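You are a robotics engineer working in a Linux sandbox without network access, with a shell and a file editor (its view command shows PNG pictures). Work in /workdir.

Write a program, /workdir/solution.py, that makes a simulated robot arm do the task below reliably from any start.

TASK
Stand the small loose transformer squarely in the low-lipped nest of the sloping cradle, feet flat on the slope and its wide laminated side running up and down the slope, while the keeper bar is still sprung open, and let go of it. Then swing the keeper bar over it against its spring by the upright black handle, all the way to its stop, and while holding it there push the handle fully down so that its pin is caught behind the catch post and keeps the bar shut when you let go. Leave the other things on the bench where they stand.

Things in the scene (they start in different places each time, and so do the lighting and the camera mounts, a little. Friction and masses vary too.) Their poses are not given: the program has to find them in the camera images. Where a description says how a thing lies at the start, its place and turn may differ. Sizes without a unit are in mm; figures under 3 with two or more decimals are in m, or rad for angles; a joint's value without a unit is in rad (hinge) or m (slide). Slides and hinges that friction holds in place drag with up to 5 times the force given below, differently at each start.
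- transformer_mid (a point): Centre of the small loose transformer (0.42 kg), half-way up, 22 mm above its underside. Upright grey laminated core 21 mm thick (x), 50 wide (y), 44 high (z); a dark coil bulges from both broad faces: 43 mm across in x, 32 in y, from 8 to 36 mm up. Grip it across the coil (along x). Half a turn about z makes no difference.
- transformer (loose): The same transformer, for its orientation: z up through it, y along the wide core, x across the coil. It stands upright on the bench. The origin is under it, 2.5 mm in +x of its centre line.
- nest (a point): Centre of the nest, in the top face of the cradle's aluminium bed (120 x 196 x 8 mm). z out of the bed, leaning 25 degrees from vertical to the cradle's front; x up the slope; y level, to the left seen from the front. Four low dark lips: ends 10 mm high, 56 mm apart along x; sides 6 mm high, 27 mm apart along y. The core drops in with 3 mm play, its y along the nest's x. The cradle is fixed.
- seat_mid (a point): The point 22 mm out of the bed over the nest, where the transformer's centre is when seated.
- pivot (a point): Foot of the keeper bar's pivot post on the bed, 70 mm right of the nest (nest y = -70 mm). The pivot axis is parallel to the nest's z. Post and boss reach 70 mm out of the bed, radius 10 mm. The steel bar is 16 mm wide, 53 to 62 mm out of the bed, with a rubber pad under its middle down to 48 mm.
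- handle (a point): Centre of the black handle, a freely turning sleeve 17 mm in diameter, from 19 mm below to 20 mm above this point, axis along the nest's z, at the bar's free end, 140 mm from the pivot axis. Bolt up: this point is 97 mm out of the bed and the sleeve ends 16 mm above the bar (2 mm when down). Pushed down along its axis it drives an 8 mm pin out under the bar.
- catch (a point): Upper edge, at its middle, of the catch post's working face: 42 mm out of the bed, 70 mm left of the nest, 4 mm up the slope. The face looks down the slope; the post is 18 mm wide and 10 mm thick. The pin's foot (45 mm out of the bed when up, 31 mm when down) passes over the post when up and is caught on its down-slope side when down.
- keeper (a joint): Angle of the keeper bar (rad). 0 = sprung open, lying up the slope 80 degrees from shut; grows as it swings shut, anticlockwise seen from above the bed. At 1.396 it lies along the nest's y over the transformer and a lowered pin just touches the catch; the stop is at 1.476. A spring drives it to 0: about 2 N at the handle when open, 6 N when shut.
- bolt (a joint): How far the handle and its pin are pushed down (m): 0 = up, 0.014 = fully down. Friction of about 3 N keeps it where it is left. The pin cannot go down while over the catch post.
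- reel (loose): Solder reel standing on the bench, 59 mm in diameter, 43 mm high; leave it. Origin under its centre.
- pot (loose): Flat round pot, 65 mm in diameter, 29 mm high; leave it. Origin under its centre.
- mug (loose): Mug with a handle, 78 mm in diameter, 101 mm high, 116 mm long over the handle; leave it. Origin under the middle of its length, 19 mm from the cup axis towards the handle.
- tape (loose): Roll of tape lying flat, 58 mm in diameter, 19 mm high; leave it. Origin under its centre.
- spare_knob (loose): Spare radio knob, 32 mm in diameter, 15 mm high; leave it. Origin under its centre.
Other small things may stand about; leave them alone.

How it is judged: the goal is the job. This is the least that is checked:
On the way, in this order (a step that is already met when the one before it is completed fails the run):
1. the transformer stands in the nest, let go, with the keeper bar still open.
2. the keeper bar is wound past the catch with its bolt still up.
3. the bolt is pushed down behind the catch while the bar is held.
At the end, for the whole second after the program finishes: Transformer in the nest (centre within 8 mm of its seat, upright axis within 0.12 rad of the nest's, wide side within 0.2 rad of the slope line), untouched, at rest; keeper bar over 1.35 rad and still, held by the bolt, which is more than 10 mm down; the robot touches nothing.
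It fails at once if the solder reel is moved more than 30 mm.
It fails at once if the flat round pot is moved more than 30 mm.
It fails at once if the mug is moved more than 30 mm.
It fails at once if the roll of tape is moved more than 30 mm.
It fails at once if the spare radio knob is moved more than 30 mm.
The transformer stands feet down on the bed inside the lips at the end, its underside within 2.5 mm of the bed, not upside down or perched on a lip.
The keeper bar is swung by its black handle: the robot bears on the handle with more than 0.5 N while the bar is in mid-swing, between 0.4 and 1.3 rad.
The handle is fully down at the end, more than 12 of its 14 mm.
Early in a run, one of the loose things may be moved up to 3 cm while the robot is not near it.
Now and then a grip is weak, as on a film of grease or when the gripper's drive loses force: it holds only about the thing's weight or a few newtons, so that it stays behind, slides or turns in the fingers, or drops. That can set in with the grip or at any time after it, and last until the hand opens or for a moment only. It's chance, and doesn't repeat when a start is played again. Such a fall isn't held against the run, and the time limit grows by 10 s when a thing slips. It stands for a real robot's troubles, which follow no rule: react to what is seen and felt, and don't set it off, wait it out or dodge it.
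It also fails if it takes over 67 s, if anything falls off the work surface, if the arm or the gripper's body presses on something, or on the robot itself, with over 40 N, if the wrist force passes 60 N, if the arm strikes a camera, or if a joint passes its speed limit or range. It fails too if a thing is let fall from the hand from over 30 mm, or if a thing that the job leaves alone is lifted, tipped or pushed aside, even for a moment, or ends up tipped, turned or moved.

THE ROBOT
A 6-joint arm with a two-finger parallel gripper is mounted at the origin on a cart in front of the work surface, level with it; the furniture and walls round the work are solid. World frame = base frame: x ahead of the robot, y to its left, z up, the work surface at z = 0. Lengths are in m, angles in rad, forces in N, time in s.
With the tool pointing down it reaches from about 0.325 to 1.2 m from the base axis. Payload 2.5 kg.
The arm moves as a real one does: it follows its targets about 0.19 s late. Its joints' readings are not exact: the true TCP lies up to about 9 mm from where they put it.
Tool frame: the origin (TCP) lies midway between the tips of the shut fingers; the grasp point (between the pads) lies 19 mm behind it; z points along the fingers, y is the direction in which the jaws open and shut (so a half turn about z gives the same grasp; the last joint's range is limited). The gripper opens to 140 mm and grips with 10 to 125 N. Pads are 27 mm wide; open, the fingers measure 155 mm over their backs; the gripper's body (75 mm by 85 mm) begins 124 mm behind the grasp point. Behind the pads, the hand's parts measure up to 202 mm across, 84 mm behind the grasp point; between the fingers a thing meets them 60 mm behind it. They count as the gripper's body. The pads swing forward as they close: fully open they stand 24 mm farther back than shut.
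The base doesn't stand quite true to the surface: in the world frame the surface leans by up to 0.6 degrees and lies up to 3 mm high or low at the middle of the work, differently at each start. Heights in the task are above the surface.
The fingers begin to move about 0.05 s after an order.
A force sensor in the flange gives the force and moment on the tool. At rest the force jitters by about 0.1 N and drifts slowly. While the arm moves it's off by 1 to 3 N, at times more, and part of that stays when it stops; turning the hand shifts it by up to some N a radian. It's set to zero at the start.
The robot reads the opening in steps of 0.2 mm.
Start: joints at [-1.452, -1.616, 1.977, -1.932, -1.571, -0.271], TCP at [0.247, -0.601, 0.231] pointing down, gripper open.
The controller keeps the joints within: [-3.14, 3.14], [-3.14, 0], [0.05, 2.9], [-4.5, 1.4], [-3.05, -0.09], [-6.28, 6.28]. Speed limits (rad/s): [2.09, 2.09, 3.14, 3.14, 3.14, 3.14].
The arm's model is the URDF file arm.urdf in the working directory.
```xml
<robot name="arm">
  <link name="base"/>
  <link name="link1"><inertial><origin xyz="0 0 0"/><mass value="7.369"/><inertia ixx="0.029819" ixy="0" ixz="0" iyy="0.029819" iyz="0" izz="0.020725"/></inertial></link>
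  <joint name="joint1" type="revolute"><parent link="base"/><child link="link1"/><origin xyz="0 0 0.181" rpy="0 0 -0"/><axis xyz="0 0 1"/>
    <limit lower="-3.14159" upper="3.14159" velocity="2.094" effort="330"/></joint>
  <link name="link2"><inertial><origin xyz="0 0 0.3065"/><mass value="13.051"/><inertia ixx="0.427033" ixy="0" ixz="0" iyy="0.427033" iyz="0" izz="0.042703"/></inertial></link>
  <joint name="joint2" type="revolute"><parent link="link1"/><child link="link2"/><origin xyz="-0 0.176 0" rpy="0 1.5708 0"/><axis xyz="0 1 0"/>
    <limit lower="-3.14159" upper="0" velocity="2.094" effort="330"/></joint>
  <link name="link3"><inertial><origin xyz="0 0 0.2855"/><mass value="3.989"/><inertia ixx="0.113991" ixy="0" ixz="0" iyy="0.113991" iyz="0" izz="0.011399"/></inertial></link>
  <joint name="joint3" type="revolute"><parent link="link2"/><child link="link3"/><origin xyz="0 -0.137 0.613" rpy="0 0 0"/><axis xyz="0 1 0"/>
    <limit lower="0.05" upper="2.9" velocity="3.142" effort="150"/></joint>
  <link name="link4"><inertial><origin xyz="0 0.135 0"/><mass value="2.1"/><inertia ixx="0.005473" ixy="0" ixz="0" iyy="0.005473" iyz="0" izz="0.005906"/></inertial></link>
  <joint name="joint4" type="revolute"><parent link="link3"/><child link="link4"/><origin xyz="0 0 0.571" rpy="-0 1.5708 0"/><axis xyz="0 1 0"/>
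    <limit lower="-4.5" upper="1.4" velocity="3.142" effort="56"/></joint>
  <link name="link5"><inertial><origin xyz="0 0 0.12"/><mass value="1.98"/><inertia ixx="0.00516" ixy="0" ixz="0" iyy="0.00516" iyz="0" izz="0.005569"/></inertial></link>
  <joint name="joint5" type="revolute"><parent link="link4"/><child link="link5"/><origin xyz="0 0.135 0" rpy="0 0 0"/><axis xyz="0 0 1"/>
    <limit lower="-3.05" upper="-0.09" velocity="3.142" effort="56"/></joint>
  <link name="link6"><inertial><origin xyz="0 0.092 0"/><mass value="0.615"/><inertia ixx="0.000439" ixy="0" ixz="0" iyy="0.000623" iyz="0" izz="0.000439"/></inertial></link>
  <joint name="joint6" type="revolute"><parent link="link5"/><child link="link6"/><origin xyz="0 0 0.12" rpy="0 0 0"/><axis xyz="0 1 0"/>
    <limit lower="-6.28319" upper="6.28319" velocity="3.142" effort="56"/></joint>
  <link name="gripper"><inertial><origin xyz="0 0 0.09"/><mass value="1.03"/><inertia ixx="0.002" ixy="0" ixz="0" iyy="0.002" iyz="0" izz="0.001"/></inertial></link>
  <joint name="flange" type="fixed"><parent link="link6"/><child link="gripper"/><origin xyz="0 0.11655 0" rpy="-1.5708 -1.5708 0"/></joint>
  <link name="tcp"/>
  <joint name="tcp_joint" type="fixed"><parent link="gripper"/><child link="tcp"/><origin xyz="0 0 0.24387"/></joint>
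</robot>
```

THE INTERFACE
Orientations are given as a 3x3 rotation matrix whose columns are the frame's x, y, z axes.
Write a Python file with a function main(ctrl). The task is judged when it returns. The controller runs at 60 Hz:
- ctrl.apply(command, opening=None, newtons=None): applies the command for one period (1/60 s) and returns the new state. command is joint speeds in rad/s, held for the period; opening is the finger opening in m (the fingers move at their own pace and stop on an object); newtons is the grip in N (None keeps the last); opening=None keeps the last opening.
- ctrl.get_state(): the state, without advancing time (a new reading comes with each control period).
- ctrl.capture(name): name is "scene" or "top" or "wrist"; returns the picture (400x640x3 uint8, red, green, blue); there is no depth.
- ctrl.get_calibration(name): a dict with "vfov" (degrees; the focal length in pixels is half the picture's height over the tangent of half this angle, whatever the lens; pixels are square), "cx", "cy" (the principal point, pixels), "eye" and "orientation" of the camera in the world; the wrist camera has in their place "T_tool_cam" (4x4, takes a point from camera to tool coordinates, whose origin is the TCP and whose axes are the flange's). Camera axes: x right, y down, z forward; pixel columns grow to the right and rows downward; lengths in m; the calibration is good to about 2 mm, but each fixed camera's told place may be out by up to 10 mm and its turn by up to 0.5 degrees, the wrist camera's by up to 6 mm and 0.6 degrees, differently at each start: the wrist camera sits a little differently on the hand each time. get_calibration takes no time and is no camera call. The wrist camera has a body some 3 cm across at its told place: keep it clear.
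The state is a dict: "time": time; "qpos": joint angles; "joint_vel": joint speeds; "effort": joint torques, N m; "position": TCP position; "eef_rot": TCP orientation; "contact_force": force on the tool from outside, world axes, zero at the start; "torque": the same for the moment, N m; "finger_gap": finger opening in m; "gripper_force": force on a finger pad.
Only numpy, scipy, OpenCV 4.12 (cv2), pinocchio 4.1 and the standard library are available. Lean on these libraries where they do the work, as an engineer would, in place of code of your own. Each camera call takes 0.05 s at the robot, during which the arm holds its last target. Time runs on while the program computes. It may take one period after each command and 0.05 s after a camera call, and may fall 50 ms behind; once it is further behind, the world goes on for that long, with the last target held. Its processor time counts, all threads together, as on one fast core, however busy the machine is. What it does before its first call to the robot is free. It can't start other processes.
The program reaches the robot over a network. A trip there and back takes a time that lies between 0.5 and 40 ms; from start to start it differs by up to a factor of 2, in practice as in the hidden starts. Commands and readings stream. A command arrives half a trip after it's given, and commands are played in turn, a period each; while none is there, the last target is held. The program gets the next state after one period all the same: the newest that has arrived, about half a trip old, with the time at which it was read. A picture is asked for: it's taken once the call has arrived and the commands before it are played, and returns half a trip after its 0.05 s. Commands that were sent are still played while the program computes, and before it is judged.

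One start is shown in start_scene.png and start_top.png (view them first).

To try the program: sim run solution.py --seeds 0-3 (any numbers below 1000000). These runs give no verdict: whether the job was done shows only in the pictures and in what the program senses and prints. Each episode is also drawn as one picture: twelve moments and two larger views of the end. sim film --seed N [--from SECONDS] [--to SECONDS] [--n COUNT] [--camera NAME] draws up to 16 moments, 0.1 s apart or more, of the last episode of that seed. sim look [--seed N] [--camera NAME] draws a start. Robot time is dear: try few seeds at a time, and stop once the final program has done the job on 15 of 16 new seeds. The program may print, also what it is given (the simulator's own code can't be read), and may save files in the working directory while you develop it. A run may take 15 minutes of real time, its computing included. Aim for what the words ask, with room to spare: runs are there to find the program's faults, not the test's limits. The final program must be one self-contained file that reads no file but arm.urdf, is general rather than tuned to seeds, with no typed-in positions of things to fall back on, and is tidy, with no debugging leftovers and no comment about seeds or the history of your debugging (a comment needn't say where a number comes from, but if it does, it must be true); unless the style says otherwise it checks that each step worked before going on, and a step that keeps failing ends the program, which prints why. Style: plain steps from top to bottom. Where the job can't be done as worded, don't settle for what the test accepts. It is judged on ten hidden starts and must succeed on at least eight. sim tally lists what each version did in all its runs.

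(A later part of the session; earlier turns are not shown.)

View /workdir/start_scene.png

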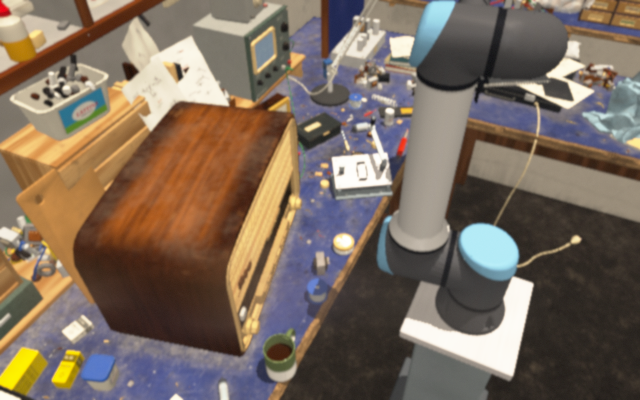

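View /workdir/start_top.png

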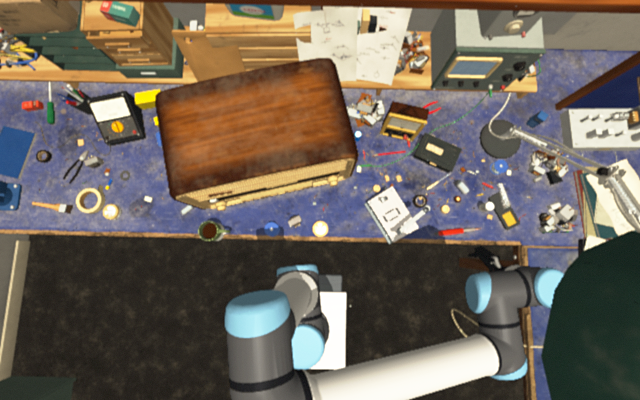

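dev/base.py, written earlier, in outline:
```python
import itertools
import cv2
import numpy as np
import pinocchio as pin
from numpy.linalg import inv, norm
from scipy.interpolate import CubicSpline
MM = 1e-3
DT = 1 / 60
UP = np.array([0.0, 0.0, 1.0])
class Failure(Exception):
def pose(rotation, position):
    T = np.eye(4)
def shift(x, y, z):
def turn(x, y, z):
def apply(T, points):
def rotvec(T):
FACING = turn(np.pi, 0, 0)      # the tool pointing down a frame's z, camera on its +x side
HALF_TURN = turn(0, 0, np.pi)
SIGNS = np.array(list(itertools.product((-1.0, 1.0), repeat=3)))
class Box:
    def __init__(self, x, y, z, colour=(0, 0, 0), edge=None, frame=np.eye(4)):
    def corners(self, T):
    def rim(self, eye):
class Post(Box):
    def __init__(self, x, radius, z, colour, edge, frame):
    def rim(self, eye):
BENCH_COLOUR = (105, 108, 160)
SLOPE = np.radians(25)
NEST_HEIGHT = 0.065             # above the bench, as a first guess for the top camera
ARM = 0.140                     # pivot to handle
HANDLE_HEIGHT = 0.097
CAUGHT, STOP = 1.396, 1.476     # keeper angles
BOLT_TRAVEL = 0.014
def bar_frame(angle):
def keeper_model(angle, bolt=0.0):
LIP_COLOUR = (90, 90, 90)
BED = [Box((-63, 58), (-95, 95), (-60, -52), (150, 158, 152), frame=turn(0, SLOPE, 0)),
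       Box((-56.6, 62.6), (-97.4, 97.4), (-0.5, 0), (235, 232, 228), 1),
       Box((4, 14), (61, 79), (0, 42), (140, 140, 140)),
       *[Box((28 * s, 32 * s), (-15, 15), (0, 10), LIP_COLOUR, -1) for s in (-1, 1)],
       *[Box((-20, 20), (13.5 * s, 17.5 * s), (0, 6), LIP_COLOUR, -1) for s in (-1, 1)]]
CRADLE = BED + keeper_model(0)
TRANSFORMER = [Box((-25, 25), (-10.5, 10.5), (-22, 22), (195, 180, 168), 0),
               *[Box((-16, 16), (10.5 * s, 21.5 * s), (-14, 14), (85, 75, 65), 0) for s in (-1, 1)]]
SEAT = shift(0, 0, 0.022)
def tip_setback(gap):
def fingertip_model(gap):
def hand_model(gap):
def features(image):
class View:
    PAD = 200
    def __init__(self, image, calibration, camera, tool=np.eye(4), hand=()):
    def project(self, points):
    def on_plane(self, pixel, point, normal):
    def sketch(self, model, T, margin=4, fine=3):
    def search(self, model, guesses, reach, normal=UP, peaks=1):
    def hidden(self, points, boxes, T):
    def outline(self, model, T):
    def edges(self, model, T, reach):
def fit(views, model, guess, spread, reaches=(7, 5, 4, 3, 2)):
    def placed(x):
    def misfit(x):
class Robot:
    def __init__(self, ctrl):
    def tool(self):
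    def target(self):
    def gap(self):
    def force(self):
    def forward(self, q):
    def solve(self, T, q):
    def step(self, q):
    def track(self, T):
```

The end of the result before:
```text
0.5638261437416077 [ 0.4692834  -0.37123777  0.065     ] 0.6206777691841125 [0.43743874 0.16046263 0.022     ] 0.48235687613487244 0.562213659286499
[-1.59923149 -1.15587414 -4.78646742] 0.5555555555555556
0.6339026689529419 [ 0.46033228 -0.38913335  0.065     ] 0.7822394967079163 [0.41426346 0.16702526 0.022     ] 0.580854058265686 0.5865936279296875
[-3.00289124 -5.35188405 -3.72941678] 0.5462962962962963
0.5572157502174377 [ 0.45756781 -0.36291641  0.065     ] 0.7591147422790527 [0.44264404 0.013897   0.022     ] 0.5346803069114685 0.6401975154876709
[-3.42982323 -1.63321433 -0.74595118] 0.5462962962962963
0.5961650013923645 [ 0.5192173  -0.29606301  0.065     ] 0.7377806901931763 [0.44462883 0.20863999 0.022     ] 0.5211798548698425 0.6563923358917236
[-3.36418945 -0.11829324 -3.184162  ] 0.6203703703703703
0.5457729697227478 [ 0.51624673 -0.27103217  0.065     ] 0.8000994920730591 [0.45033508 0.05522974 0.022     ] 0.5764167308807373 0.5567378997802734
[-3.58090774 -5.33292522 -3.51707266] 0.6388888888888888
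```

```bash
cd /workdir; sim run dev/run.py --seeds 1; cp data/last.pkl data/p3.pkl; python -c "
import pickle,cv2,numpy as np
log,sh,cal,K=pickle.load(open('data/p3.pkl','rb'))
im=[cv2.resize(s[1][110:320,220:440,::-1],None,fx=2.1,fy=2.1,interpolation=cv2.INTER_CUBIC) for s in sh if s[0]=='wrist'][2:]
cv2.imwrite('data/m.png',np.vstack([np.hstack(im[i:i+4]) for i in range(0,12,4)]))
"
```

View /workdir/data/m.png

```text
seed 1: ran (24.12 s, 0.66 s of it while the program computed)
  peaks (forces smoothed over 0.04 s; joint_speed as a share of its limit): {'wrist_N': 17.25, 'joint_speed': 0.69}
  printed:
    cradle 0.5457722544670105 0.8149779735682819 0.5865384615384616 0.7224770642201835 [-3.40287447 -5.34500351 -3.84127082] [ 518.6677422  -284.81247427   60.72162908]
    (0.8000994920730591, array([[ 6.12323400e-17, -1.00000000e+00,  0.00000000e+00,
             4.50335084e-01],
           [ 1.00000000e+00,  6.12323400e-17,  0.00000000e+00,
             5.52297443e-02],
           [ 0.00000000e+00,  0.00000000e+00,  1.00000000e+00,
             2.20000000e-02],
           [ 0.00000000e+00,  0.00000000e+00,  0.00000000e+00,
             1.00000000e+00]]))
    [[ 4.97519112e-02  9.98761606e-01  4.68290974e-05  4.76658431e-01]
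     [-9.98761607e-01  4.97519122e-02 -1.95258954e-05  2.88011931e-02]
     [-2.18315518e-05 -4.57996540e-05  9.99999999e-01  2.19995388e-02]
     [ 0.00000000e+00  0.00000000e+00  0.00000000e+00  1.00000000e+00]] 0.463768115942029
    {'time': 18.1, 'qpos': array([-0.31261804, -1.67956864,  2.49523238, -2.38696908, -1.57080047,
            1.20841224]), 'joint_vel': array([ 1.43136343e-04,  4.93977245e-04,  7.87339769e-05, -3.74371656e-04,
            1.17389596e-03, -2.05877408e-04]), 'effort': array([-2.61635512e-01, -2.09363159e+01, -3.24108851e+01, -3.99141789e+00,
            5.46299942e-02, -1.68675914e-03]), 'position': array([0.47693772, 0.02870731, 0.01423121]), 'eef_rot': array([[ 4.97454591e-02, -9.98761811e-01,  4.83069478e-04],
           [-9.98761911e-01, -4.97455417e-02, -1.60487034e-04],
           [ 1.84318874e-04, -4.74487894e-04, -9.99999870e-01]]), 'contact_force': array([-1.44590431,  0.3575274 ,  5.10982849]), 'torque': array([ 0.03479756,  0.29852373, -0.03205984]), 'gripper_force': 50.01966834068298, 'finger_gap': 0.039528}
    {'time': 19.15, 'qpos': array([-0.31263998, -1.73142158,  2.46883913, -2.30755573, -1.57077217,
            1.20838922]), 'joint_vel': array([-0.00022287, -0.00077107, -0.00171284,  0.00152518, -0.00027858,
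           -0.00010058]), 'effort': array([-2.17569654e-01, -2.19933960e+01, -3.89554494e+01, -4.84539670e+00,
            2.23691587e-02,  2.48857407e-04]), 'position': array([0.47635953, 0.02889467, 0.04168606]), 'eef_rot': array([[ 4.97465027e-02, -9.98761685e-01, -6.18812946e-04],
           [-9.98761843e-01, -4.97466503e-02,  2.25417591e-04],
           [-2.55922324e-04,  6.06833022e-04, -9.99999783e-01]]), 'contact_force': array([-0.71729491, -1.37826504, -4.86380821]), 'torque': array([-0.01619199,  0.04103598, -0.0119113 ]), 'gripper_force': 49.45941388607025, 'finger_gap': 0.039528}
    {'time': 21.5667, 'qpos': array([-0.75743976, -1.83547063,  2.51864339, -2.67580587, -1.6265708 ,
            0.11133177]), 'joint_vel': array([-3.72109920e-04,  3.25487943e-04,  1.52426646e-04, -4.08974818e-04,
            9.08724366e-04, -6.41201749e-05]), 'effort': array([-8.49983722e-02, -1.47904390e+01, -4.16333145e+01, -5.94280635e+00,
           -1.59268144e-01,  1.25252536e-03]), 'position': array([ 0.4976088 , -0.25871327,  0.13302864]), 'eef_rot': array([[ 0.58074086, -0.77187925,  0.25873247],
           [-0.70181223, -0.63574907, -0.32137628],
           [ 0.4125526 ,  0.00505473, -0.91091975]]), 'contact_force': array([ 0.1395469 ,  2.6009562 , -2.97875455]), 'torque': array([1.19788916, 1.032026  , 0.01530081]), 'gripper_force': 49.46513593196869, 'finger_gap': 0.039528}
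    {'time': 22.7833, 'qpos': array([-0.76358118, -1.72038318,  2.53637032, -2.80903052, -1.62410577,
            0.1055976 ]), 'joint_vel': array([ 6.34408576e-04,  9.10828506e-04, -1.04640321e-04, -3.05036889e-05,
            4.20532718e-04, -5.29281157e-04]), 'effort': array([-6.06676848e-02, -2.20084577e+01, -3.75665989e+01, -5.94821536e+00,
           -1.48215577e-01,  2.69746625e-03]), 'position': array([ 0.50926881, -0.27322834,  0.09212035]), 'eef_rot': array([[ 0.58080339, -0.77182106,  0.25876569],
           [-0.70170239, -0.63581904, -0.32147769],
           [ 0.4126514 ,  0.00513883, -0.91087453]]), 'contact_force': array([-0.26424756,  2.71819544, -1.78000581]), 'torque': array([1.18166073, 1.02947819, 0.01119405]), 'gripper_force': 49.46463346481323, 'finger_gap': 0.039528}
seed 1 drawn, picture: /workdir/pics/film_8_1.png
1 run
```

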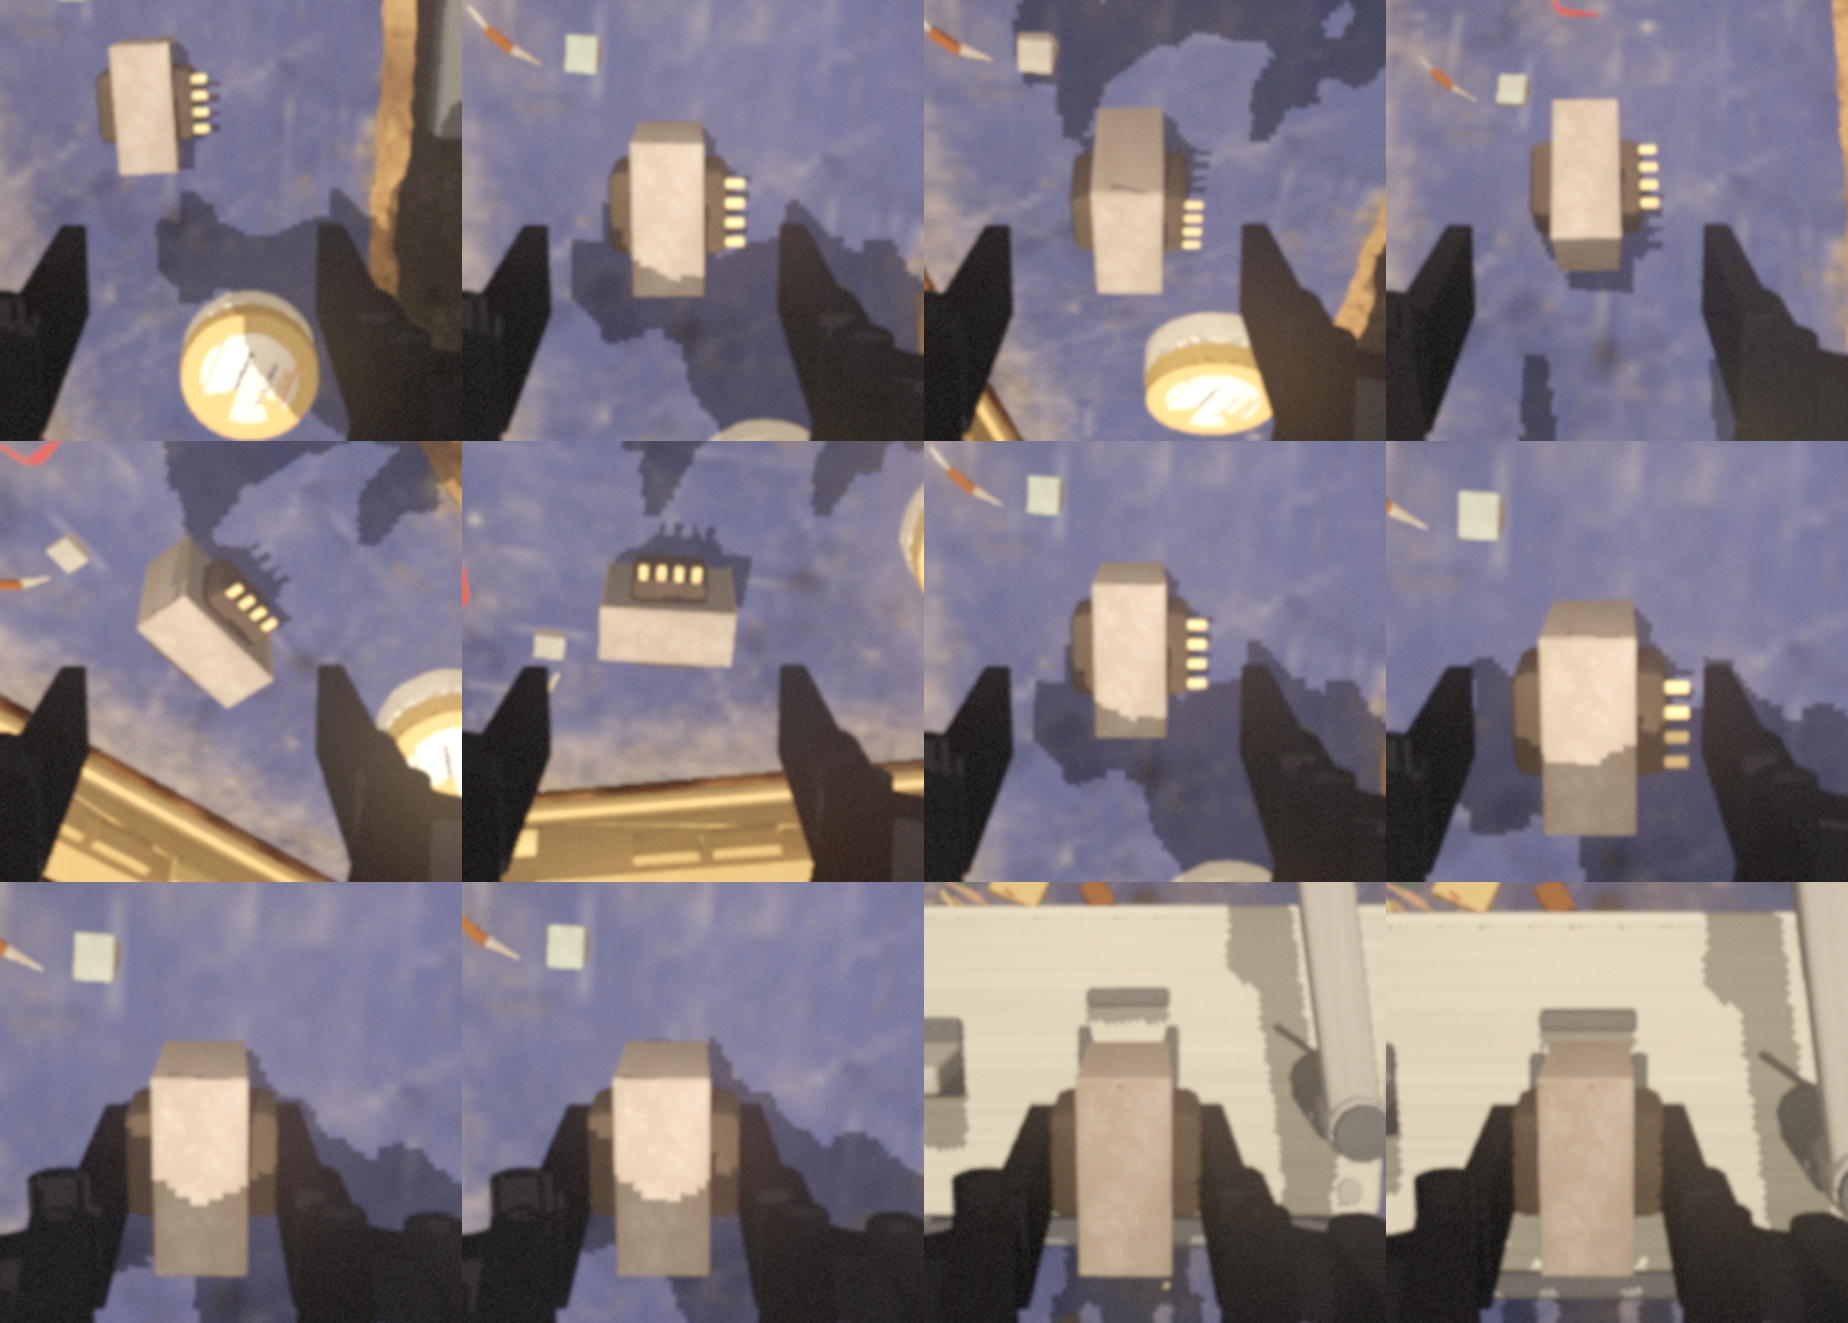

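```bash
cd /workdir; cat > dev/tools.py <<'E'
import cv2,numpy as np,pickle
from scipy.spatial.transform import Rotation as Rot
np.set_printoptions(precision=2,suppress=True,linewidth=200)
def show(T): return '%s %s'%(T[:3,3]*1e3,Rot.from_matrix(T[:3,:3]).as_euler('ZYX',degrees=True))
def draw(v,model,T,z=4,pad=14):
    P,nr,q,w=v.edges(model,T,2);px=v.project(P@T[:3,:3].T+T[:3,3])
    lo=np.maximum(px.min(0)-pad,0).astype(int);hi=(px.max(0)+pad).astype(int)
    im=cv2.resize(np.ascontiguousarray(v.image[lo[1]:hi[1],lo[0]:hi[0],::-1]),None,fx=z,fy=z,interpolation=cv2.INTER_CUBIC)
    for a,b,c in zip(px,q,w):
        cv2.circle(im,tuple(((a-lo+.5)*z-.5).round().astype(int)),1,(0,255,0) if c>0 and np.linalg.norm(a-b)<1 else (0,0,255),-1)
    return im
def sheet(ims,width=1800,name='data/m.png'):
    out=np.zeros((9000,width,3),np.uint8);x=y=h=0
    for i in ims:
        i=i[:,:width]
        if x+i.shape[1]>width:x=0;y+=h;h=0
        out[y:y+i.shape[0],x:x+i.shape[1]]=i;x+=i.shape[1];h=max(h,i.shape[0])
    cv2.imwrite(name,out[:y+h])
E
cat > dev/t5.py <<'E'
import sys;sys.path.insert(0,'dev')
from base import *
from tools import *
from scipy.optimize import least_squares
log,sh,cal,K=pickle.load(open('data/p3.pkl','rb'))
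V=[]
for n,im,s,_ in sh:
    if n=='wrist':
        tool=pose(s['eef_rot'],s['position']);V.append(View(im,cal['wrist'],tool@K['mount'],tool,hand_model(s['finger_gap'])))
O=V[2:10]
def mk(d): return [Box((-d[0],d[0]),(-d[1],d[1]),(-d[2],d[2]),edge=0),*[Box((-d[3],d[3]),(d[1]*s,d[4]*s),(-d[5],d[5]),edge=0) for s in(-1,1)]]
d=np.array([26,11.5,22,14.5,20,13.]);X=K['X']
for it in range(8):
    X,q=fit(O,mk(d),X,[.01]*3+[.01,.01,.1],(4,3))
    obs=[]
    for v in O:
        P,nr,e,w=v.edges(mk(d),X,3 if it<4 else 2);A=abs(P)*1e3;G=np.zeros((len(P),3,6));core=(abs(A[:,0]-d[0])<.01)|(abs(A[:,2]-d[2])<.01)
        for k in range(6): G[:,k%3,k]=np.sign(P[:,k%3])*(abs(A[:,k%3]-d[k])<.01)
        obs.append((v,P,nr,e,w,G))
    f=lambda x:np.concatenate([w*((v.project(apply(X@shift(*x[6:]*MM),P+G@x[:6]*MM))-e)*nr).sum(1) for v,P,nr,e,w,G in obs])
    x=least_squares(f,np.zeros(9),loss='cauchy',f_scale=.7).x;d=d+x[:6];X=X@shift(*x[6:]*MM);print(d,q,show(X))
ims=[draw(v,mk(d),X,5) for v in O]
for v in O: T,q=fit([v],mk(d),X,[.01]*3+[.01,.01,.1]);print(show(inv(X)@T),q)
for v in V[10:]:
    T,q=fit([v],mk(d),v.tool@FACING@shift(0,0,.008),[.01,.002,.01,.01,.2,.01]);print(show(inv(v.tool@FACING)@T),q);ims.append(draw(v,mk(d),T,5))
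for v in V[:2]+V[12:]:
    T,q=fit([v],CRADLE,K['nest'],[.01]*3+[.002,.002,.05]);print('nest',show(inv(K['nest'])@T),q)
sheet(ims)
E
python dev/t5.py
```

View /workdir/data/m.png

```text
[26.09 11.88 20.49 14.07 19.55 12.99] 0.5746164574616457 [475.93  27.75  20.94] [-86.62  -0.82  -0.76]
[26.15 11.95 20.49 13.71 19.69 11.37] 0.6659619450317125 [475.77  27.89  20.02] [-86.49  -1.52  -1.4 ]
[26.14 11.99 20.06 13.63 19.81 10.47] 0.7187910643889619 [475.7   27.97  20.31] [-86.39  -1.65  -1.72]
[26.14 12.01 19.96 13.64 19.89 10.11] 0.7398805573988055 [475.7   27.95  20.42] [-86.46  -1.91  -1.78]
[26.14 12.02 19.88 13.51 19.97 10.22] 0.75 [475.61  27.96  20.33] [-86.3   -2.04  -2.1 ]
[26.13 12.02 19.87 13.49 19.99 10.21] 0.7503184713375797 [475.6   27.97  20.31] [-86.3   -2.11  -2.18]
[26.12 12.02 19.87 13.52 19.98 10.15] 0.7558139534883721 [475.6   27.95  20.37] [-86.29  -2.18  -2.2 ]
[26.12 12.02 19.87 13.49 19.99 10.19] 0.7512755102040817 [475.6   27.97  20.31] [-86.29  -2.23  -2.19]
[-1.3   0.52 -5.33] [-0.72 -0.3   0.25] 0.7903225806451613
[ 0.57 -0.19  1.12] [-0.28 -0.1   0.09] 0.9269406392694064
[1.19 0.51 1.51] [-0.43  0.06  0.16] 0.8636363636363636
[2.72 0.5  3.86] [-0.66  0.11  0.46] 0.8538812785388128
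[ 1.47 -2.11  5.15] [-2.27 -0.1  -0.25] 0.7593582887700535
[ 0.08 -3.11  4.11] [-1.1   0.79 -0.15] 0.8994708994708994
[ 0.53 -0.21  1.02] [-0.33 -0.12  0.1 ] 0.91324200913242
[ 0.72 -0.18  0.79] [-0.17 -0.38 -0.04] 0.8944954128440367
[ 1.22 -0.17  6.12] [ 0.14 -4.15 -0.71] 0.9027777777777778
[ 1.2  -0.16  5.96] [ 0.11 -4.25 -0.62] 0.9027777777777778
[ 0.94 -0.01  6.04] [ 0.24 -4.21 -0.25] 0.8297872340425532
[ 0.46 -0.04  4.64] [ 0.04 -5.39 -0.47] 0.8759124087591241
nest [-0.26 -0.15  0.36] [0.03 0.08 0.02] 0.8012820512820513
nest [0.24 0.14 0.05] [ 0.12  0.04 -0.09] 0.6732673267326733
nest [ 0.39  0.05 -0.4 ] [ 0.15  0.02 -0.05] 0.41854636591478694
nest [ 0.65 -0.26 -0.29] [0.09 0.02 0.08] 0.4361111111111111
```

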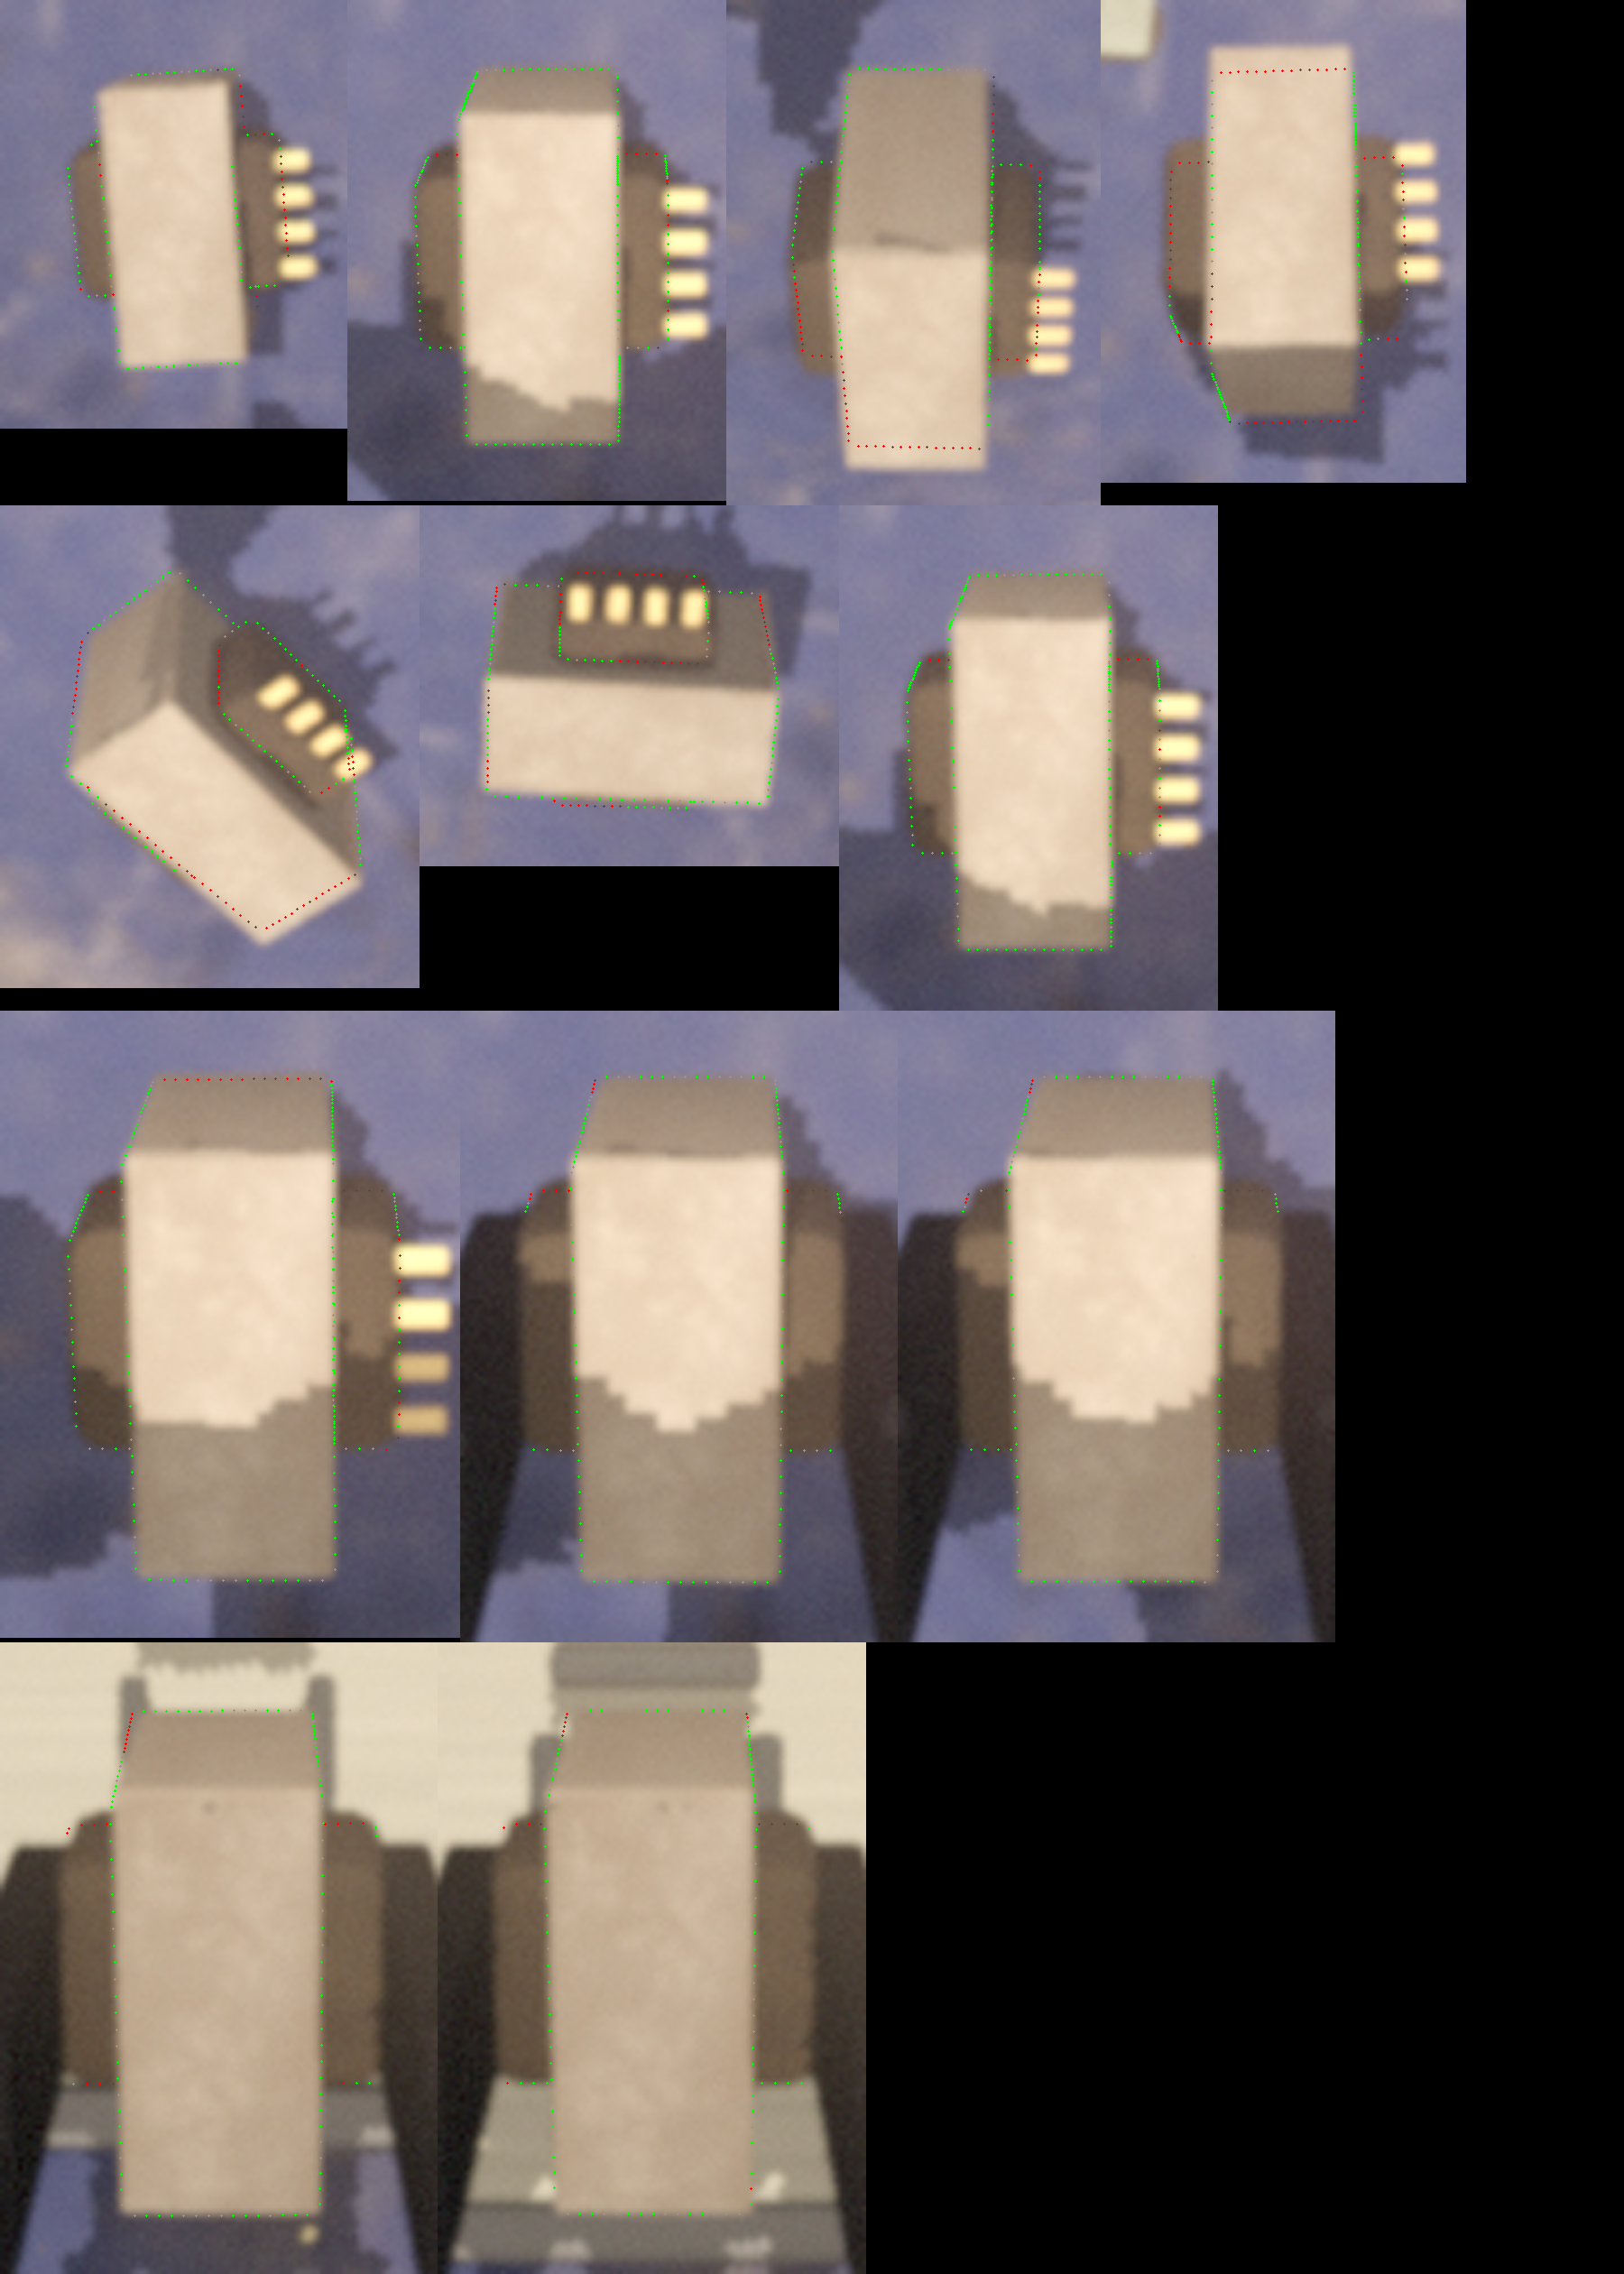

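```bash
cd /workdir; sed -i "s/d=np.array(\[26,11.5,22,14.5,20,13.\]);X=K\['X'\]/d=np.array([25.5,11.5,22,14,20,12.]);X=K['X']@shift(0,0,.003)/; s/X,q=fit(O,mk(d),X,\[.01\]\*3+\[.01,.01,.1\],(4,3))/X,q=fit(O,mk(d),X,[.01]*3+[.0005,.0005,.1],(6,4,3))/" dev/t5.py; python dev/t5.py
```

View /workdir/data/m.png

```text
[26.18 11.9  20.37 14.   19.76  9.77] 0.5842531272994849 [476.17  27.89  20.89] [-86.87  -0.    -0.01]
[26.28 11.95 20.08 14.19 19.84  8.8 ] 0.656203288490284 [476.18  28.03  20.6 ] [-86.88  -0.01  -0.02]
[26.25 11.93 20.11 14.53 19.87  8.25] 0.6666666666666666 [476.19  27.93  20.78] [-86.91  -0.01  -0.03]
[26.17 11.91 20.24 14.82 19.88  7.8 ] 0.6815094339622642 [476.2   27.78  21.  ] [-86.94  -0.02  -0.04]
[26.15 11.9  20.19 14.97 19.9   7.51] 0.6784905660377358 [476.2   27.72  21.08] [-86.94  -0.03  -0.04]
[26.17 11.91 20.19 15.01 19.9   7.46] 0.6818181818181818 [476.2   27.75  21.02] [-86.95  -0.03  -0.05]
[26.16 11.9  20.19 15.04 19.92  7.38] 0.690744920993228 [476.21  27.73  21.05] [-86.97  -0.04  -0.05]
[26.16 11.9  20.19 15.02 19.91  7.42] 0.6945071482317532 [476.21  27.73  21.06] [-86.96  -0.05  -0.06]
[-0.67  0.09 -2.92] [ 0.2  -0.51  0.45] 0.8721804511278195
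[ 1.15 -0.08  2.76] [ 0.29 -0.16  0.11] 0.9461538461538461
[2.75 0.27 4.04] [-0.16  0.17 -0.56] 0.8315789473684211
[0.78 0.45 5.02] [ 0.61  0.38 -0.29] 0.9153439153439153
[-1.51 -0.04  1.33] [-0.27 -0.02 -0.38] 0.7444444444444445
[-0.73 -2.41  3.32] [ 0.2   0.33 -0.29] 0.7647058823529411
[ 1.02 -0.1   2.39] [ 0.24 -0.15  0.11] 0.9538461538461539
[ 0.83 -0.22  0.7 ] [-0.   -0.51 -0.41] 0.873015873015873
[ 1.64 -0.16  6.77] [ 0.07 -2.23 -0.67] 0.9139072847682119
[ 1.57 -0.16  6.53] [ 0.07 -2.48 -0.61] 0.8940397350993378
[ 1.36 -0.04  6.59] [ 0.17 -2.32 -0.24] 0.7894736842105263
[ 1.06 -0.1   5.67] [ 0.07 -2.95 -0.54] 0.8675496688741722
nest [-0.26 -0.15  0.36] [0.03 0.08 0.02] 0.8012820512820513
nest [0.24 0.14 0.05] [ 0.12  0.04 -0.09] 0.6732673267326733
nest [ 0.39  0.05 -0.4 ] [ 0.15  0.02 -0.05] 0.41854636591478694
nest [ 0.65 -0.26 -0.29] [0.09 0.02 0.08] 0.4361111111111111
```

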